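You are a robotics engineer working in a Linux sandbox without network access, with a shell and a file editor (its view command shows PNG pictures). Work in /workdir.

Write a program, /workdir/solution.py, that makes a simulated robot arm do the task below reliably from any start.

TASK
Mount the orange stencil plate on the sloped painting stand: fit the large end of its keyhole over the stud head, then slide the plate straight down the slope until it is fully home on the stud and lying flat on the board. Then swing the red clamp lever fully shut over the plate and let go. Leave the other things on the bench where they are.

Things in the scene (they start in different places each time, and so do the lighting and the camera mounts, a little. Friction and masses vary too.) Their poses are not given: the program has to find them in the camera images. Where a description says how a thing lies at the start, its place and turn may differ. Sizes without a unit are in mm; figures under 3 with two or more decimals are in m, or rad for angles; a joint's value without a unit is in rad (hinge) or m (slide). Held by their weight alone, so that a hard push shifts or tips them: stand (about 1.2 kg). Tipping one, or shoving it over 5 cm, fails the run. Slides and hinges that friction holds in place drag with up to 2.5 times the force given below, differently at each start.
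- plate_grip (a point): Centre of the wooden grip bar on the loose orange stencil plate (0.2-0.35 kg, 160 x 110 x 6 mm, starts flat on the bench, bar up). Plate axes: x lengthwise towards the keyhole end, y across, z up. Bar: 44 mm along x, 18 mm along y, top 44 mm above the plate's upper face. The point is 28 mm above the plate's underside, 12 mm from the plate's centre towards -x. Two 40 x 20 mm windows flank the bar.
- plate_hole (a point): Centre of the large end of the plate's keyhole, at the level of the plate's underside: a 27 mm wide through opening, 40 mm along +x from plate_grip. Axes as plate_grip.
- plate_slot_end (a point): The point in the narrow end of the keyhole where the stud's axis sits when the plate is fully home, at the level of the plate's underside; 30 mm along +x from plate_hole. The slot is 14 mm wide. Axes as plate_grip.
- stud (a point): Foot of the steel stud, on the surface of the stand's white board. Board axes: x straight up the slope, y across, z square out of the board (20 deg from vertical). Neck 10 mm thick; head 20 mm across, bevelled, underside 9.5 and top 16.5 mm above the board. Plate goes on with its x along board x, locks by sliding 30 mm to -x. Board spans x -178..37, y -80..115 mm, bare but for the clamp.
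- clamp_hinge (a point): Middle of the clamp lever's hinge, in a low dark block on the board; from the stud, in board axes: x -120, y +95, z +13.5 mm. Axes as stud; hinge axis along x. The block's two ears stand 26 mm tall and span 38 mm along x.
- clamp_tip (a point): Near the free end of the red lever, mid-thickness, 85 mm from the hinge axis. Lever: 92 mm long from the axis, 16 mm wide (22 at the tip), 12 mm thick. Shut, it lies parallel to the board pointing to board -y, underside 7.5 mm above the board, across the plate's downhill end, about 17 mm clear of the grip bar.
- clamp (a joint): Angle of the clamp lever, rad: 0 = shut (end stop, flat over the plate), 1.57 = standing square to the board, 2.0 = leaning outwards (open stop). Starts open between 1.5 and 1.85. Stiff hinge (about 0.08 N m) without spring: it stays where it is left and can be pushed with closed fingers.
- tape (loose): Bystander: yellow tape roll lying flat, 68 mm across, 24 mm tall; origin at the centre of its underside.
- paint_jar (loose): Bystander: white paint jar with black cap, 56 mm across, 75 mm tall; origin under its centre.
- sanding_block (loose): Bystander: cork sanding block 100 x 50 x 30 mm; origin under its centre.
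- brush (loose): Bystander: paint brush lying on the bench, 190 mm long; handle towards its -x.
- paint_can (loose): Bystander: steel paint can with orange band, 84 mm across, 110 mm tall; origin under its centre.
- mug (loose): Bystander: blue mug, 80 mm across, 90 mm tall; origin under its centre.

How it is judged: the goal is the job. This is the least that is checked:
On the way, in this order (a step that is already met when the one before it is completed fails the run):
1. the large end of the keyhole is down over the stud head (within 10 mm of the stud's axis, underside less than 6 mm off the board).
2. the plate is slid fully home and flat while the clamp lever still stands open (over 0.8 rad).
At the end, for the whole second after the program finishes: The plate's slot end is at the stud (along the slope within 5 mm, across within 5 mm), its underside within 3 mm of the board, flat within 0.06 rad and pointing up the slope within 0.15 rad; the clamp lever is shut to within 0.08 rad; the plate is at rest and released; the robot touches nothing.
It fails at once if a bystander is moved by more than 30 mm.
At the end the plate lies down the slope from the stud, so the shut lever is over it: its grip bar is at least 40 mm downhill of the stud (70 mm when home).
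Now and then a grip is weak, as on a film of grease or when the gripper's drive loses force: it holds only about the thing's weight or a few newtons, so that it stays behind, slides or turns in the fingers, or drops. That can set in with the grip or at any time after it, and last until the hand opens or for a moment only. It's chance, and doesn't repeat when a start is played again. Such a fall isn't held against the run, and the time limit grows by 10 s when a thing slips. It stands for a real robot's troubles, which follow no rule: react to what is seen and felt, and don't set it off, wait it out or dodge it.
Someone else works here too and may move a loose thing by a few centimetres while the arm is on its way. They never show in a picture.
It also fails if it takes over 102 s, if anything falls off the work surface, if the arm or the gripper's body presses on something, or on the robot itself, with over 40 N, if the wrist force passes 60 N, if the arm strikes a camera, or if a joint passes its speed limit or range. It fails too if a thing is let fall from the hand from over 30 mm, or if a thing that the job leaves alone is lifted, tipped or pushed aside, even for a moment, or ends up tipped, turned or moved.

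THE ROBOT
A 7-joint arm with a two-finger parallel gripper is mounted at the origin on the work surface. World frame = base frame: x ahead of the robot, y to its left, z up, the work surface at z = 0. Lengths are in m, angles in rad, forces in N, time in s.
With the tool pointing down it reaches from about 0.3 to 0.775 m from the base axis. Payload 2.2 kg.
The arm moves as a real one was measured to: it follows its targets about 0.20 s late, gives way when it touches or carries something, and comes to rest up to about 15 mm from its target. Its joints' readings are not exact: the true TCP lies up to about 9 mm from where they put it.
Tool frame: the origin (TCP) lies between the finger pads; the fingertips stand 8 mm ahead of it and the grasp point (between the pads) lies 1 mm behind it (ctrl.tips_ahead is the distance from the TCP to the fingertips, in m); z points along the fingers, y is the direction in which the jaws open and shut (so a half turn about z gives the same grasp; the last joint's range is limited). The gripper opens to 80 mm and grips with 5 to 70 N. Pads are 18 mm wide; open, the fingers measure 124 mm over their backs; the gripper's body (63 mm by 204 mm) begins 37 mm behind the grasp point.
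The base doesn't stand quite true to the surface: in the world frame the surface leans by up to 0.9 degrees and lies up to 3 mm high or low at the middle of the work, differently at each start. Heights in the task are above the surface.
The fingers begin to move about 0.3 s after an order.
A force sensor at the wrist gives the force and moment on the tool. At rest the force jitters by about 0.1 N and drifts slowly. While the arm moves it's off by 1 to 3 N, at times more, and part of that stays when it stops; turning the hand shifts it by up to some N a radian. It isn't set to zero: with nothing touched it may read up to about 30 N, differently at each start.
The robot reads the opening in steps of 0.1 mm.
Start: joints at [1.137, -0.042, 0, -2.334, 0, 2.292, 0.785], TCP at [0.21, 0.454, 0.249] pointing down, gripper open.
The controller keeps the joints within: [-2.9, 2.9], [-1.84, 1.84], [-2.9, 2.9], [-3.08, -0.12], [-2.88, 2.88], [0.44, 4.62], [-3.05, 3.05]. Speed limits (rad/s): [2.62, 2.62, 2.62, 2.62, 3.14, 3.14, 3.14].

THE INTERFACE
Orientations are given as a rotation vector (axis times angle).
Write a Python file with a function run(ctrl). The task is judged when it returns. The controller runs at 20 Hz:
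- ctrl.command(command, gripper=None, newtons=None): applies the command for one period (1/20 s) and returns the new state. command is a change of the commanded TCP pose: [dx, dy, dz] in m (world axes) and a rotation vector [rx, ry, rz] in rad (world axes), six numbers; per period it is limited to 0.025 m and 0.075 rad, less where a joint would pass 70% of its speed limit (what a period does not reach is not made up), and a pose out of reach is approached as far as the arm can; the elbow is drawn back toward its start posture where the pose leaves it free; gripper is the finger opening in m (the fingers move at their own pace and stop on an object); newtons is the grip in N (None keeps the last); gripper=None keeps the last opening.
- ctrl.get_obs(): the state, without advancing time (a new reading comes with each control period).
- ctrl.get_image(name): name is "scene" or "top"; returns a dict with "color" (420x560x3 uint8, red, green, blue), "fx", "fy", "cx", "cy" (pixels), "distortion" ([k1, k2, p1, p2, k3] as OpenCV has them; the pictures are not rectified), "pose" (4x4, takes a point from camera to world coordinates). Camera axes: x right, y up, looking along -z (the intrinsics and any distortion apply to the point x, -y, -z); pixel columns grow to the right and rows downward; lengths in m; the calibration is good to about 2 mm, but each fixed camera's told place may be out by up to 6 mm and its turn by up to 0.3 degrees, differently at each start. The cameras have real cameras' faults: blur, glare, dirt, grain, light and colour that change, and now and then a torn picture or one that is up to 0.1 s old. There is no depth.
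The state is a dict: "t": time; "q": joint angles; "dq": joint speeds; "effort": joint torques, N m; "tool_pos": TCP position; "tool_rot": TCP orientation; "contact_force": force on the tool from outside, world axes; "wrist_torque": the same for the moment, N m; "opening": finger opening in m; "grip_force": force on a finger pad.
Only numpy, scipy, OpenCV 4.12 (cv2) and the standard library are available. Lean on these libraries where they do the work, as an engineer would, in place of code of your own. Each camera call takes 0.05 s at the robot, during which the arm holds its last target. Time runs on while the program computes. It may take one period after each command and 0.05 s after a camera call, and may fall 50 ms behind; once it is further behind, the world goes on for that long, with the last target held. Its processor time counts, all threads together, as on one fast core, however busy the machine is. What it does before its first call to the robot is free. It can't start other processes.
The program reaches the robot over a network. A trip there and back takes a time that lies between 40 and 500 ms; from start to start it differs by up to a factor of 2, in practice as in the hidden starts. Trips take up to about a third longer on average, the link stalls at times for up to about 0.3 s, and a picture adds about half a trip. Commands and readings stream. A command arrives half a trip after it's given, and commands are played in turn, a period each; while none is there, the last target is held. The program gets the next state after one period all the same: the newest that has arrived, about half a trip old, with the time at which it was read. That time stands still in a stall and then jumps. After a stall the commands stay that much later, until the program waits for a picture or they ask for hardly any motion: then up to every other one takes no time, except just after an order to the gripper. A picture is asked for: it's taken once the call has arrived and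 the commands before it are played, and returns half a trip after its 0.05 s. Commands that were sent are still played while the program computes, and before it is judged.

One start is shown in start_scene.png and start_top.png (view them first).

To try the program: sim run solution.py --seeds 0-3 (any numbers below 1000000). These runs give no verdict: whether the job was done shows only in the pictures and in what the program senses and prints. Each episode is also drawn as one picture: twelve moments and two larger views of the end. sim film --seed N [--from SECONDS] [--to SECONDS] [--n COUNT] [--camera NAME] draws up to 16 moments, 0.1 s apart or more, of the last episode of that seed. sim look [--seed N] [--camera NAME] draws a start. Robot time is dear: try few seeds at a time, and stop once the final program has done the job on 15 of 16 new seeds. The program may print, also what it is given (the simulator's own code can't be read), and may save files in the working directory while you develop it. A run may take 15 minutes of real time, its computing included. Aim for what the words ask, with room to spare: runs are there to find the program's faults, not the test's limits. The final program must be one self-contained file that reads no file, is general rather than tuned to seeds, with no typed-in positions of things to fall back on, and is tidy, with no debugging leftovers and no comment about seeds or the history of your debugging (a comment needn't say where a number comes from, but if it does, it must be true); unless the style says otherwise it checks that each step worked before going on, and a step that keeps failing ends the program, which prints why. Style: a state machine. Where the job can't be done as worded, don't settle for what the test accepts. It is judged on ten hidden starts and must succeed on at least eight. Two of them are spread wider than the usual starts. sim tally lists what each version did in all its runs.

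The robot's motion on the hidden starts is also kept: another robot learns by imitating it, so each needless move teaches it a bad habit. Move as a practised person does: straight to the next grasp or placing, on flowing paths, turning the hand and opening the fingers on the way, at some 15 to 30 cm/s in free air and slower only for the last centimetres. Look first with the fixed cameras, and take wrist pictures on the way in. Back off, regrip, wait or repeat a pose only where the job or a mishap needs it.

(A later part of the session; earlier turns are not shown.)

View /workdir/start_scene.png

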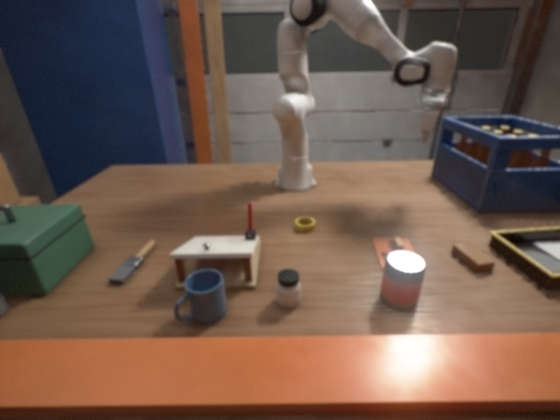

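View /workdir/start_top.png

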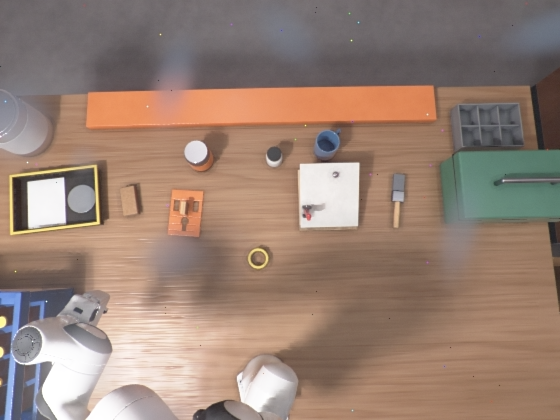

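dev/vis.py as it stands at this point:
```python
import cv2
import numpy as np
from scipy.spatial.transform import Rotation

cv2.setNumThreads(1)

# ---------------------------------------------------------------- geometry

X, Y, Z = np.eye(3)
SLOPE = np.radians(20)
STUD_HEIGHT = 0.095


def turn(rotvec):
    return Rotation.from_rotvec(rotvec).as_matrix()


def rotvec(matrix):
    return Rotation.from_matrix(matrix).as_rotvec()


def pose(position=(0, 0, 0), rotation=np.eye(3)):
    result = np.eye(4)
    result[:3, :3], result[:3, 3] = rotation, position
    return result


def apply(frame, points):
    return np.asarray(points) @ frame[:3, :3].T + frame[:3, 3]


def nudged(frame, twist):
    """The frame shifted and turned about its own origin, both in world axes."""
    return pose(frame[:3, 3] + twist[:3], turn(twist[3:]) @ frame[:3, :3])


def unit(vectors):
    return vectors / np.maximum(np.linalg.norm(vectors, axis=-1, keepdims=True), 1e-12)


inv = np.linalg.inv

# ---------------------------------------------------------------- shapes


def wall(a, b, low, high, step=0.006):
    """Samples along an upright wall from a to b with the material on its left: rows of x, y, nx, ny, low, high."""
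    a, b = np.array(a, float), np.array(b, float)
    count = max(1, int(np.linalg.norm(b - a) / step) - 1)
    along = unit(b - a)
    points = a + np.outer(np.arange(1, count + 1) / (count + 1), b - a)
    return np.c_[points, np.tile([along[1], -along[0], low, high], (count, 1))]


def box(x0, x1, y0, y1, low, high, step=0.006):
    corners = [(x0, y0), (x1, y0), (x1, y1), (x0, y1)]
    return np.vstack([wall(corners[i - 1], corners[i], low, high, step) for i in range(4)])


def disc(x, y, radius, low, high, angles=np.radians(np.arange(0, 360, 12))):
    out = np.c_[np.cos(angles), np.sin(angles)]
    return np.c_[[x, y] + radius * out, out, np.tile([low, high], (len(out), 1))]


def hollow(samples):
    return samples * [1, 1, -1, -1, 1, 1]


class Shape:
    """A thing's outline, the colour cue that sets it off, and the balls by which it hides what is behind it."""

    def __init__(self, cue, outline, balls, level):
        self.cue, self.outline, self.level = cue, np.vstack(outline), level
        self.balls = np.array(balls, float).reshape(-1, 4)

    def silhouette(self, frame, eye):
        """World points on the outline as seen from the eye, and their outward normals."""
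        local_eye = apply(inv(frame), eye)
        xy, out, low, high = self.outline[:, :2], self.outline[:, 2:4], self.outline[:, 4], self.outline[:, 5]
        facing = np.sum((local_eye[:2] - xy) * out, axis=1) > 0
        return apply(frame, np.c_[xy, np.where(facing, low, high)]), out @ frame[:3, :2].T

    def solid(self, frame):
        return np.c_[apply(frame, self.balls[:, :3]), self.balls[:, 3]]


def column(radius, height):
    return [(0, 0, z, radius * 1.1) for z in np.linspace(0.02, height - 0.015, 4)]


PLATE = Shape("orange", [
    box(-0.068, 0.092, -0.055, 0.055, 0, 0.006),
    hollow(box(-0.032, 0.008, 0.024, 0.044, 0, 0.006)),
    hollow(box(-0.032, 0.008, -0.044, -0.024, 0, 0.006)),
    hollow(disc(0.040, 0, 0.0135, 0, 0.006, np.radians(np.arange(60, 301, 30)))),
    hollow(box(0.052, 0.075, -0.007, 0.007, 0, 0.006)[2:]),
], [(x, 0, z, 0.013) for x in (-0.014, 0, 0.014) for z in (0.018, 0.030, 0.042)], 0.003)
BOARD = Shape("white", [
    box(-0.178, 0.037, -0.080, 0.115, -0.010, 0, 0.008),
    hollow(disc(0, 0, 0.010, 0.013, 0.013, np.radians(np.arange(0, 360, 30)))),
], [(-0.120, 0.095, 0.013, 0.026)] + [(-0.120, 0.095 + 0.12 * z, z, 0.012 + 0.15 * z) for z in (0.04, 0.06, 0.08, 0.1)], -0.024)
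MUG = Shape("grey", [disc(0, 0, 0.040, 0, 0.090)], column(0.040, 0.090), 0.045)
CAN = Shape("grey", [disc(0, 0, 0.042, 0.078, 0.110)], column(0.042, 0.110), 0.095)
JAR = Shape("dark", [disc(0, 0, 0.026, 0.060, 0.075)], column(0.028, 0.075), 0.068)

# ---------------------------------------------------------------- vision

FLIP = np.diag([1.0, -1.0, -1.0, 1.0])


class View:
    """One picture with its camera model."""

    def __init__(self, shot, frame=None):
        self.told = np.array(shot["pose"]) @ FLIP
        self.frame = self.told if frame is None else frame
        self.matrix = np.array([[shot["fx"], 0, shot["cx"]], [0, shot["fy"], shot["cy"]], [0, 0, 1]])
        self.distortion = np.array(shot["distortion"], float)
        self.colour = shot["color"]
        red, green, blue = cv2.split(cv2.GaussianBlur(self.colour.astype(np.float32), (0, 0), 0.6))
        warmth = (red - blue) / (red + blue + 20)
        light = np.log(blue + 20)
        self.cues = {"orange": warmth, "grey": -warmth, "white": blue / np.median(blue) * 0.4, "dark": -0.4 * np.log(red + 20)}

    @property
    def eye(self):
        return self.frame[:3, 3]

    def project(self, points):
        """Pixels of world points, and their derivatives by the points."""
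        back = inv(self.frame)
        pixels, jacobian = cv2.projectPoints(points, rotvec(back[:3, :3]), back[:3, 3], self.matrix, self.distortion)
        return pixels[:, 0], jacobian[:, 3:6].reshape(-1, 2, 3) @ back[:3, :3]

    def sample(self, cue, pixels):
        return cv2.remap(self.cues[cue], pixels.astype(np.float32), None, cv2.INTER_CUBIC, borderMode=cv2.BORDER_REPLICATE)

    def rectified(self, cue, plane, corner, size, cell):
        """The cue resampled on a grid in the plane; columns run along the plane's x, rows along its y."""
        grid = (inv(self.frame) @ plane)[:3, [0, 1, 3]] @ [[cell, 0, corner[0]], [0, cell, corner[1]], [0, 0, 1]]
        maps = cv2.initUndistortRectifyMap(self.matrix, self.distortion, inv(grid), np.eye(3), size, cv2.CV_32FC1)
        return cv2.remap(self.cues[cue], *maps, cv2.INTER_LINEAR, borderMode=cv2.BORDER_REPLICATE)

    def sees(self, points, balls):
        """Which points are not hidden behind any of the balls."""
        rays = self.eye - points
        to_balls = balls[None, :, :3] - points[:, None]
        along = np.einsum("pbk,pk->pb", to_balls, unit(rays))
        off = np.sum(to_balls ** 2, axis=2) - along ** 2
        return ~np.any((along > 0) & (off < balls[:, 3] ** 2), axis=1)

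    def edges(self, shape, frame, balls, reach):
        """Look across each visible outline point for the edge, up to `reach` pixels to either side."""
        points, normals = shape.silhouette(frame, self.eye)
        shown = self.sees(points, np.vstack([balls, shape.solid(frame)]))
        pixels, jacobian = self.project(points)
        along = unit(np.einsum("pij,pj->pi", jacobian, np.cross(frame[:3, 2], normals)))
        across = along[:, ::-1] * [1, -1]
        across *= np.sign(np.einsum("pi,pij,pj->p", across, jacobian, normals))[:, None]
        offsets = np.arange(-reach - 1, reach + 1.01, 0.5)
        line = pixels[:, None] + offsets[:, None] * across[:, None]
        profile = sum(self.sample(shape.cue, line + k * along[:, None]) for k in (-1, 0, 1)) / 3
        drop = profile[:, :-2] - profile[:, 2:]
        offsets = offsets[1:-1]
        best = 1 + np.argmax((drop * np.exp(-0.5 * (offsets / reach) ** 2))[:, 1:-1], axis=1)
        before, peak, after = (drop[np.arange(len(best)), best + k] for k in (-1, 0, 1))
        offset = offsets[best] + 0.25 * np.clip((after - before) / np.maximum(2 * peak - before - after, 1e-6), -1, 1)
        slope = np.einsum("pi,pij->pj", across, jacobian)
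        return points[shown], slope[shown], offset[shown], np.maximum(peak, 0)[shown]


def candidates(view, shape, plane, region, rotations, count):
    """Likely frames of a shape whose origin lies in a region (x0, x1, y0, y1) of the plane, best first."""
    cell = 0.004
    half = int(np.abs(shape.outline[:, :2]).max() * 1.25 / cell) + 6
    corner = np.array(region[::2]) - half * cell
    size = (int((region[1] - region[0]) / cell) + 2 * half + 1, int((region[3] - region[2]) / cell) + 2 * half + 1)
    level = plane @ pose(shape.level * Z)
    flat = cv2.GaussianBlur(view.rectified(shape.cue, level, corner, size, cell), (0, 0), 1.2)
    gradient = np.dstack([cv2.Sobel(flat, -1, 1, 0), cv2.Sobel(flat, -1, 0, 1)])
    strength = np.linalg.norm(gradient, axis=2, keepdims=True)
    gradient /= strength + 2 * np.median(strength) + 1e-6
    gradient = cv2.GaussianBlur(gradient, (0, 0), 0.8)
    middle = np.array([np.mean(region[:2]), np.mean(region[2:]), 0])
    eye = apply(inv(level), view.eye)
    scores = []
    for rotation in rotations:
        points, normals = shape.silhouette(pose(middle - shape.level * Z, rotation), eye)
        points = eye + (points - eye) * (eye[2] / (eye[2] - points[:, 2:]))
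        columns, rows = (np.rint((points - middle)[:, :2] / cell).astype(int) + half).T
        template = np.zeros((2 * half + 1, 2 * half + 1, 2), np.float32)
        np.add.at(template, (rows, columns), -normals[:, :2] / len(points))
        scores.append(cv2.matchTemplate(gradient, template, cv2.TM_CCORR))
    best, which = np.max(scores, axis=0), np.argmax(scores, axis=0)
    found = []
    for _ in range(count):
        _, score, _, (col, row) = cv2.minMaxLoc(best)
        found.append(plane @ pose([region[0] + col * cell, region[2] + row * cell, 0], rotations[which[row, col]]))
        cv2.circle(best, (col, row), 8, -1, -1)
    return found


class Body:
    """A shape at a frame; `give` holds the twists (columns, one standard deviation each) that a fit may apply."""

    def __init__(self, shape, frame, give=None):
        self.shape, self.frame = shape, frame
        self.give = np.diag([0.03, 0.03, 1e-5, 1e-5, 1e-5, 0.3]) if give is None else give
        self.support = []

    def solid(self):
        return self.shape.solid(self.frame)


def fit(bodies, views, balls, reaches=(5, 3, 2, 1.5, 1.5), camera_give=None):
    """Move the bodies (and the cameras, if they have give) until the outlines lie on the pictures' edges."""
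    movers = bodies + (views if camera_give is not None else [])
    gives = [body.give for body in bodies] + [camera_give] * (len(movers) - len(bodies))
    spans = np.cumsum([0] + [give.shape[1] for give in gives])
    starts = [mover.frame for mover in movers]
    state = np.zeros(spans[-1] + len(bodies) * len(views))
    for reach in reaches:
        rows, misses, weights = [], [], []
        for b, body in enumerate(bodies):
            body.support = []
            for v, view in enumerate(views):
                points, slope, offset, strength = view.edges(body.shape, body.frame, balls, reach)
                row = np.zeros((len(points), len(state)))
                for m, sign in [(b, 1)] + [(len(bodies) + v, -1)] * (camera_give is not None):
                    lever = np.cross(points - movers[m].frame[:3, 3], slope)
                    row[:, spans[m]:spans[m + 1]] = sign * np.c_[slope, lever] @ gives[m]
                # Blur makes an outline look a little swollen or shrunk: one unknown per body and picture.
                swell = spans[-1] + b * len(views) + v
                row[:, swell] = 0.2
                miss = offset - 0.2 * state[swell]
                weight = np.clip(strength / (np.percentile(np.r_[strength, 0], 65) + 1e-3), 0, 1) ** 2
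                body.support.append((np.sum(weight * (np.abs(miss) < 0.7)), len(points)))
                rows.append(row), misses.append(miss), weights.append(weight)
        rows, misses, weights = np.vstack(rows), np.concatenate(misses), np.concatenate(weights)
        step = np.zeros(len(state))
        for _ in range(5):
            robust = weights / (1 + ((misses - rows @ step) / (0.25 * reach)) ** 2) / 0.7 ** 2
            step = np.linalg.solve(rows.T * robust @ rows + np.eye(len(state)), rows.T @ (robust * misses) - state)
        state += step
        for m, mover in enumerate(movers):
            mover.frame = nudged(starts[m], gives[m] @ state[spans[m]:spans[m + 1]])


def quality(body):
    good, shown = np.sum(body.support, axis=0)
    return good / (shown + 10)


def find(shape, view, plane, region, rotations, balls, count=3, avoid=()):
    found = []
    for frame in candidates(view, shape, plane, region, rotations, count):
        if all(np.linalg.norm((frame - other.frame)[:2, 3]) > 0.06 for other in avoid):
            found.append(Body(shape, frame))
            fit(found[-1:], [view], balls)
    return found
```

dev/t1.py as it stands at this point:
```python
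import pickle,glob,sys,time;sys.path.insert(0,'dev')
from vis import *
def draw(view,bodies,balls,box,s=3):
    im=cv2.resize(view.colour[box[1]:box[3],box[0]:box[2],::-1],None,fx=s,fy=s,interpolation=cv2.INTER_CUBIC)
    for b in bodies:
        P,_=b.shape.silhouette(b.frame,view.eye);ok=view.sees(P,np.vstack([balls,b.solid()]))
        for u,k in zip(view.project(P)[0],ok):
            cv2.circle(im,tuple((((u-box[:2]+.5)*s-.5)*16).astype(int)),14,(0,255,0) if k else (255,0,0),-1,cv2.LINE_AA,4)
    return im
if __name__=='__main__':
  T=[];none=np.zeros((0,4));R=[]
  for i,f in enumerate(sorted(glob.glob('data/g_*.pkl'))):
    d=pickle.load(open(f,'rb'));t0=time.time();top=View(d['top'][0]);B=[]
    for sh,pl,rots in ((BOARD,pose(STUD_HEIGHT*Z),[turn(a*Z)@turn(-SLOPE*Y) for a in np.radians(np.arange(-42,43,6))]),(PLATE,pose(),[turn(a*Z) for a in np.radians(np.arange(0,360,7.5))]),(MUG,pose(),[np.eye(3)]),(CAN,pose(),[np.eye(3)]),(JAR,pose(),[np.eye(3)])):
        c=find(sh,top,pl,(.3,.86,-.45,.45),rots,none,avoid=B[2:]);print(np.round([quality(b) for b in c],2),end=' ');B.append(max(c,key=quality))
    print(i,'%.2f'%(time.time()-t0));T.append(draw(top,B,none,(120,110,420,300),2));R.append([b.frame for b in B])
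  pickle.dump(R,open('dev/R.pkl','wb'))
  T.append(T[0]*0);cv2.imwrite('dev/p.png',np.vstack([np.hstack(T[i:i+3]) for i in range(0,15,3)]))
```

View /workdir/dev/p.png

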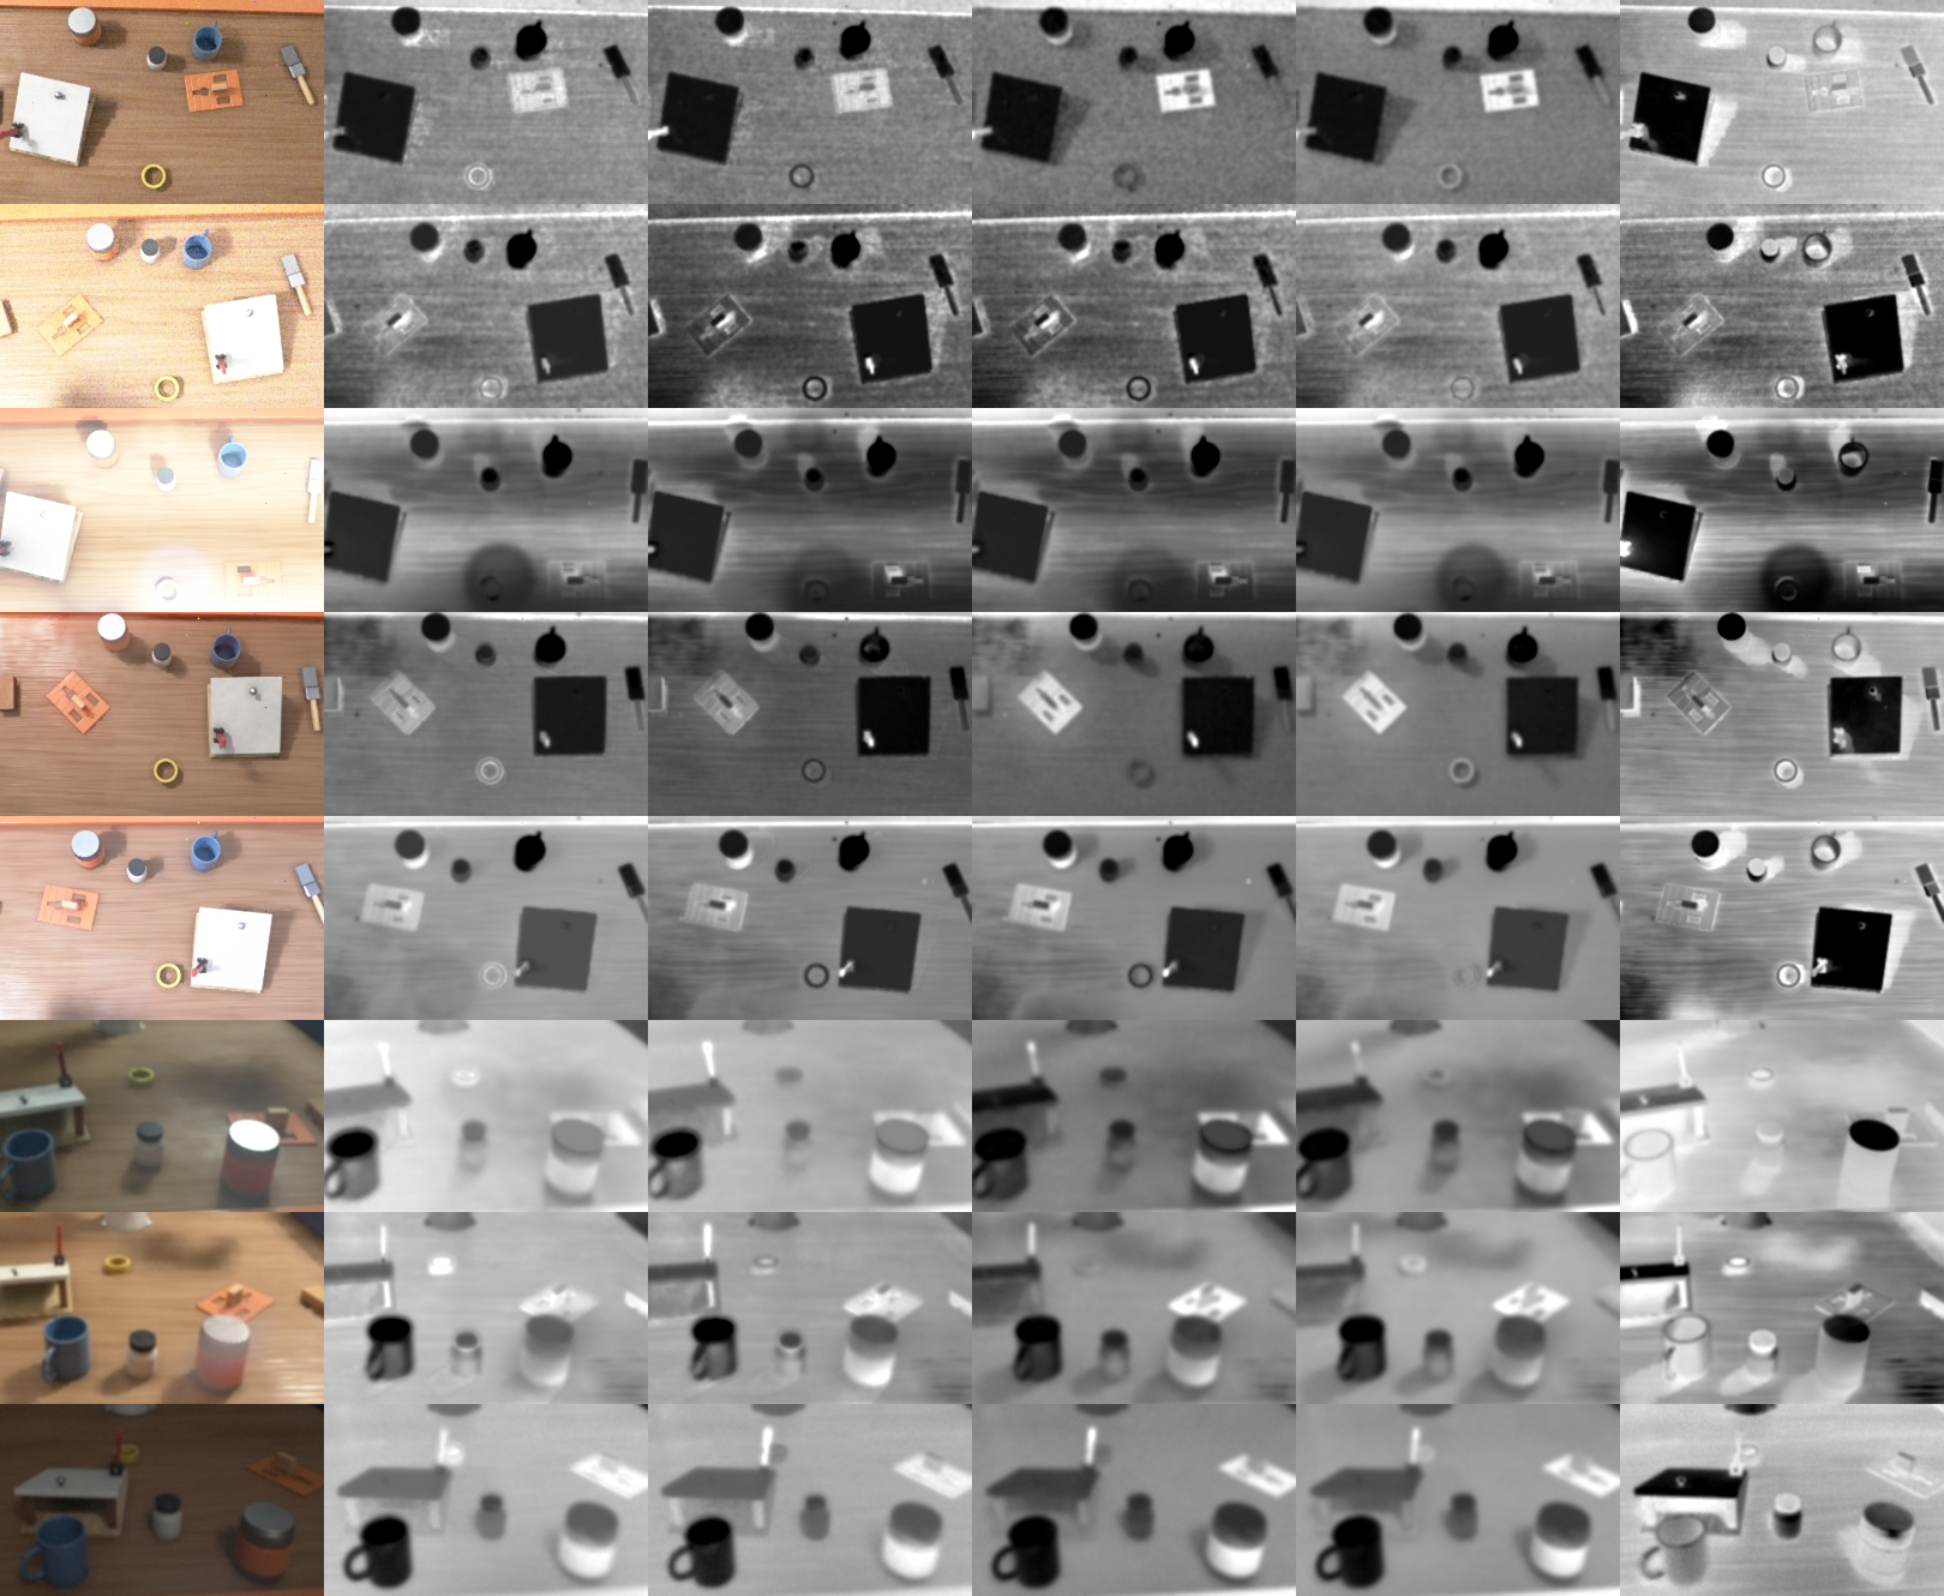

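```bash
cd /workdir; python - <<'E'
s=open('dev/vis.py').read()
a=s.index("        warmth = (red");b=s.index("    @property")
s=s[:a]+'''        warmth = 2 * red - green - blue
        self.cues = {"orange": warmth, "grey": -warmth, "white": blue, "dark": -red, "red": red - 1.6 * green + 0.5 * blue}
        self.grain = {cue: 2 * np.median(np.abs(np.diff(image[::4], axis=1))) + 2 * np.median(np.abs(np.diff(image[:, ::4], axis=0))) + 1
                      for cue, image in self.cues.items()}

'''+s[b:]
s=s.replace('''        return points[shown], slope[shown], offset[shown], np.maximum(peak, 0)[shown]
''','''        return points[shown], slope[shown], offset[shown], np.maximum(peak, 0)[shown]

    def support(self, body, balls):
        """For each visible outline point, from -1 to 1: how clearly the picture has an edge just there."""
        points, normals = body.shape.silhouette(body.frame, self.eye)
        pixels, _, along, across = self.outline(body.frame, points, normals)
        fall = [self.sample(body.shape.cue, pixels[:, None] + [[-0.7], [0.7]] * way[:, None]) @ [1, -1] for way in (across, along)]
        clarity = fall[0] / (np.hypot(fall[0], 2 * fall[1]) + self.grain[body.shape.cue])
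        return clarity[self.sees(points, np.vstack([balls, body.solid()]))]

    def outline(self, frame, points, normals):
        """Pixels of outline points, their derivatives, and the directions along and out of the outline."""
        pixels, jacobian = self.project(points)
        along = unit(np.einsum("pij,pj->pi", jacobian, np.cross(frame[:3, 2], normals)))
        across = along[:, ::-1] * [1, -1]
        across *= np.sign(np.einsum("pi,pij,pj->p", across, jacobian, normals))[:, None]
        return pixels, jacobian, along, across
''')
s=s.replace('''        pixels, jacobian = self.project(points)
        along = unit(np.einsum("pij,pj->pi", jacobian, np.cross(frame[:3, 2], normals)))
        across = along[:, ::-1] * [1, -1]
        across *= np.sign(np.einsum("pi,pij,pj->p", across, jacobian, normals))[:, None]
        offsets''','''        pixels, jacobian, along, across = self.outline(frame, points, normals)
        offsets''')
s=s.replace("            body.support = []\n","").replace("        self.support = []\n","").replace("                body.support.append((np.sum(weight * (np.abs(miss) < 0.7)), len(points)))\n","").replace("+ 1e-3), 0, 1) ** 2","+ view.grain[body.shape.cue]), 0, 1) ** 2")
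s=s.replace("def candidates(view, shape, plane, region, rotations, count):","def match(view, shape, plane, region, rotations):").replace("    cell = 0.004\n","    cell = CELL\n").replace("FLIP =","CELL = 0.004\nFLIP =")
s=s.replace('''    best, which = np.max''','''    return np.array(scores)


def candidates(views, shape, plane, region, rotations, count):
    cell = CELL
    scores = match(views[0], shape, plane, region, rotations)
    for view in views[1:]:
        scores += [cv2.dilate(score, np.ones((5, 7))) for score in match(view, shape, plane, region, rotations)]
    best, which = np.max''')
a=s.index("def quality")
s=s[:a]+'''def quality(body, views, balls):
    """How well the pictures bear out a body: about 0 for nothing there, towards 1 for a crisp outline."""
    clarity = np.concatenate([view.support(body, balls) for view in views])
    return clarity.sum() / (len(clarity) + 10)
'''
s=s.replace("    hollow(box(0.052, 0.075","    hollow(box(-0.022, 0.022, -0.009, 0.009, 0.050, 0.050)),\n    hollow(box(0.052, 0.075")
s=s.replace('Shape("grey", [disc(0, 0, 0.042, 0.078, 0.110)], column(0.042, 0.110), 0.095)','Shape("white", [disc(0, 0, 0.042, 0.110, 0.110)], column(0.042, 0.110), 0.110)')
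s=s.replace("np.vstack([balls, shape.solid(frame)])","np.vstack([balls, shape.solid(frame)])")
s=s.replace("(off < balls[:, 3] ** 2), axis=1)","(off < balls[:, 3] ** 2) & (off + along ** 2 > balls[:, 3] ** 2), axis=1)")
open('dev/vis.py','w').write(s)
s=open('dev/t1.py').read()
s=s[:s.index("if __name__")]+'''if __name__=='__main__':
  T=[];S=[];none=np.zeros((0,4));R=[];avg=[]
  CG=np.diag([.004]*3+[.003]*3)
  for i,f in enumerate(sorted(glob.glob('data/g_*.pkl'))):
    d=pickle.load(open(f,'rb'));t0=time.time();top=View(d['top'][0]);sc=View(d['scene'][0]);B=[]
    for sh,pl,rots in ((BOARD,pose(STUD_HEIGHT*Z),[turn(a*Z)@turn(-SLOPE*Y) for a in np.radians(np.arange(-42,43,6))]),(CAN,pose(),[np.eye(3)]),(MUG,pose(),[np.eye(3)]),(JAR,pose(),[np.eye(3)])):
        c=[Body(sh,f) for f in candidates([top],sh,pl,(.3,.86,-.45,.45),rots,3) if all(np.linalg.norm((f-b.frame)[:2,3])>.06 for b in B[1:])]
        for b in c: fit([b],[top],none)
        print(np.round([quality(b,[top],none) for b in c],2),end=' ');B.append(max(c,key=lambda b:quality(b,[top],none)))
    balls=np.vstack([b.solid() for b in B[1:]])
    B[0].give=np.diag([.03,.03,.03,.005,.005,.3])
    fit(B[:1],[top,sc],balls,camera_give=CG)
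    c=candidates([top,sc],PLATE,pose(),(.3,.8,-.45,.45),[turn(a*Z) for a in np.radians(np.arange(0,360,7.5))],2)
    c=[Body(PLATE,f@g) for f in c for g in (np.eye(4),pose(.024*X,turn(np.pi*Z)))]
    for b in c:
        b.give=np.diag([.03,.03,.003,.005,.005,.3]);fit([b],[top,sc],balls)
    print(np.round([[quality(b,[v],balls) for b in c] for v in (top,sc)],2).tolist(),end=' ');B.append(max(c,key=lambda b:quality(b,[top,sc],balls)))
    top.frame=top.told;sc.frame=sc.told
    fit([B[0],B[4]],[top,sc],balls,camera_give=CG)
    print(i,'%.2f'%(time.time()-t0),(B[0].frame[:3,3]*1e3).round(1),(B[4].frame[:3,3]*1e3).round(1));T.append(draw(top,B,balls,(120,110,420,300),2));S.append(draw(sc,B,balls,(130,170,490,330),2))
    a=[]
    for b,z,v in ((B[4],.006,top),(B[0],0,top)):
        a.append(np.dstack([v.rectified(c,b.frame@pose(z*Z),(-.2,-.125),(640,500),.0005) for c in ('orange','white','dark')]))
    avg.append(np.hstack(a))
  a=np.mean(avg,0);a=np.vstack([cv2.normalize(a[...,k],None,0,255,cv2.NORM_MINMAX) for k in range(3)]).astype(np.uint8);a=cv2.cvtColor(a,8)
  for k in range(0,1280,20):a[::5,k]=(0,0,255) if k%640%100==0 else (0,160,0)
  for k in range(10,1500,20):a[k,::5]=(0,0,255) if k%100==50 else (0,160,0)
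  cv2.imwrite('dev/z.png',a)
  for T,n in ((T,'p'),(S,'q')):
    T.append(T[0]*0);cv2.imwrite('dev/%s.png'%n,np.vstack([np.hstack(T[i:i+3]) for i in range(0,15,3)]))
'''
open('dev/t1.py','w').write(s)
E
OMP_NUM_THREADS=1 python dev/t1.py
```

View /workdir/dev/q.png

View /workdir/dev/z.png

```text
[0.81 0.35 0.81] [0.58 0.59 0.28] [0.34 0.27] [0.52 0.28] [[0.84, 0.56, 0.56, 0.84], [0.54, 0.39, 0.39, 0.54]] 0 0.70 [627.1 159.3 104.3] [ 500.6 -169.7    4.5]
[0.82 0.33 0.82] [0.51 0.58 0.22] [0.33 0.3 ] [0.54 0.42] [[0.8, 0.54, 0.54, 0.8], [0.48, 0.4, 0.4, 0.48]] 1 0.68 [ 635.8 -218.8   87.5] [627.3 306.   -6.7]
[0.78 0.21 0.29] [0.62 0.2  0.25] [0.56 0.21] [0.62 0.4 ] [[0.79, 0.6, 0.6, 0.79], [0.61, 0.49, 0.49, 0.61]] 2 0.64 [ 619.2 -251.4   90.7] [587.2 236.3   3.6]
[0.75 0.35 0.24] [0.39 0.51 0.25] [0.24 0.15] [0.52 0.33] [[0.68, 0.54, 0.54, 0.68], [0.69, 0.69, 0.69, 0.69]] 3 0.65 [585.3 252.1  94.1] [ 6.281e+02 -1.936e+02  3.000e-01]
[0.81 0.21 0.25] [0.58 0.25 0.57] [0.55 0.31] [0.62 0.36] [[0.79, 0.54, 0.54, 0.79], [0.52, 0.39, 0.4, 0.52]] 4 0.67 [618.8 185.4  94. ] [ 577.3 -165.     4.6]
[0.81 0.3  0.28] [0.57 0.6  0.22] [0.4  0.31] [0.52 0.28] [[0.77, 0.53, 0.53, 0.78], [0.45, 0.42, 0.43, 0.45]] 5 0.65 [ 535.  -242.4   93.6] [608.7 229.4   3.5]
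[0.75 0.3  0.33] [0.46 0.46 0.21] [0.53 0.29] [0.53 0.28] [[0.76, 0.52, 0.52, 0.76], [0.65, 0.41, 0.41, 0.64]] 6 0.65 [491.1 149.5  96.7] [ 521.3 -125.9   -1.1]
[0.82 0.28 0.82] [0.66 0.6  0.17] [0.55 0.28] [0.64 0.42] [[0.8, 0.53, 0.53, 0.8], [0.5, 0.39, 0.38, 0.5]] 7 0.66 [ 642.4 -174.8   91.2] [487.4 347.    6.2]
[0.82 0.82 0.31] [0.6  0.56 0.25] [0.55 0.38] [0.54 0.4 ] [[0.82, 0.57, 0.57, 0.82], [0.24, 0.14, 0.15, 0.24]] 8 0.63 [556.8 274.6  93.1] [ 609.7 -114.3    2. ]
[0.64 0.3  0.23] [0.42 0.46 0.15] [0.31 0.24] [0.49 0.25] [[0.09, 0.12, 0.02, 0.11], [0.58, 0.42, 0.59, 0.43]] 9 0.67 [ 549.9 -258.8   98.6] [554.2 230.8   5.4]
[0.84 0.84 0.28] [0.52 0.56 0.2 ] [0.36 0.37] [0.55 0.19] [[0.79, 0.53, 0.53, 0.79], [0.53, 0.39, 0.39, 0.53]] 10 0.67 [618.1 184.4  95.9] [ 587.9 -283.8   -4.9]
[0.77 0.41 0.29] [0.52 0.55 0.24] [0.41] [0.54 0.39] [[0.24, 0.14, 0.15, 0.24], [0.51, 0.42, 0.42, 0.51]] 11 0.64 [553.9 310.3  92. ] [ 375.7 -257.     1.1]
[0.79 0.15 0.79] [0.6  0.28 0.24] [0.54 0.25] [0.57 0.42] [[0.8, 0.53, 0.53, 0.8], [0.61, 0.42, 0.42, 0.61]] 12 0.64 [ 662.1 -206.3   89.4] [484.6 176.   -5. ]
[0.79 0.25 0.79] [0.47 0.49 0.2 ] [0.43 0.11] [0.29 0.49] [[0.75, 0.51, 0.25, 0.17], [0.43, 0.31, 0.28, 0.16]] 13 0.55 [ 536.6 -289.1   90.9] [603.  240.7   3.2]
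```

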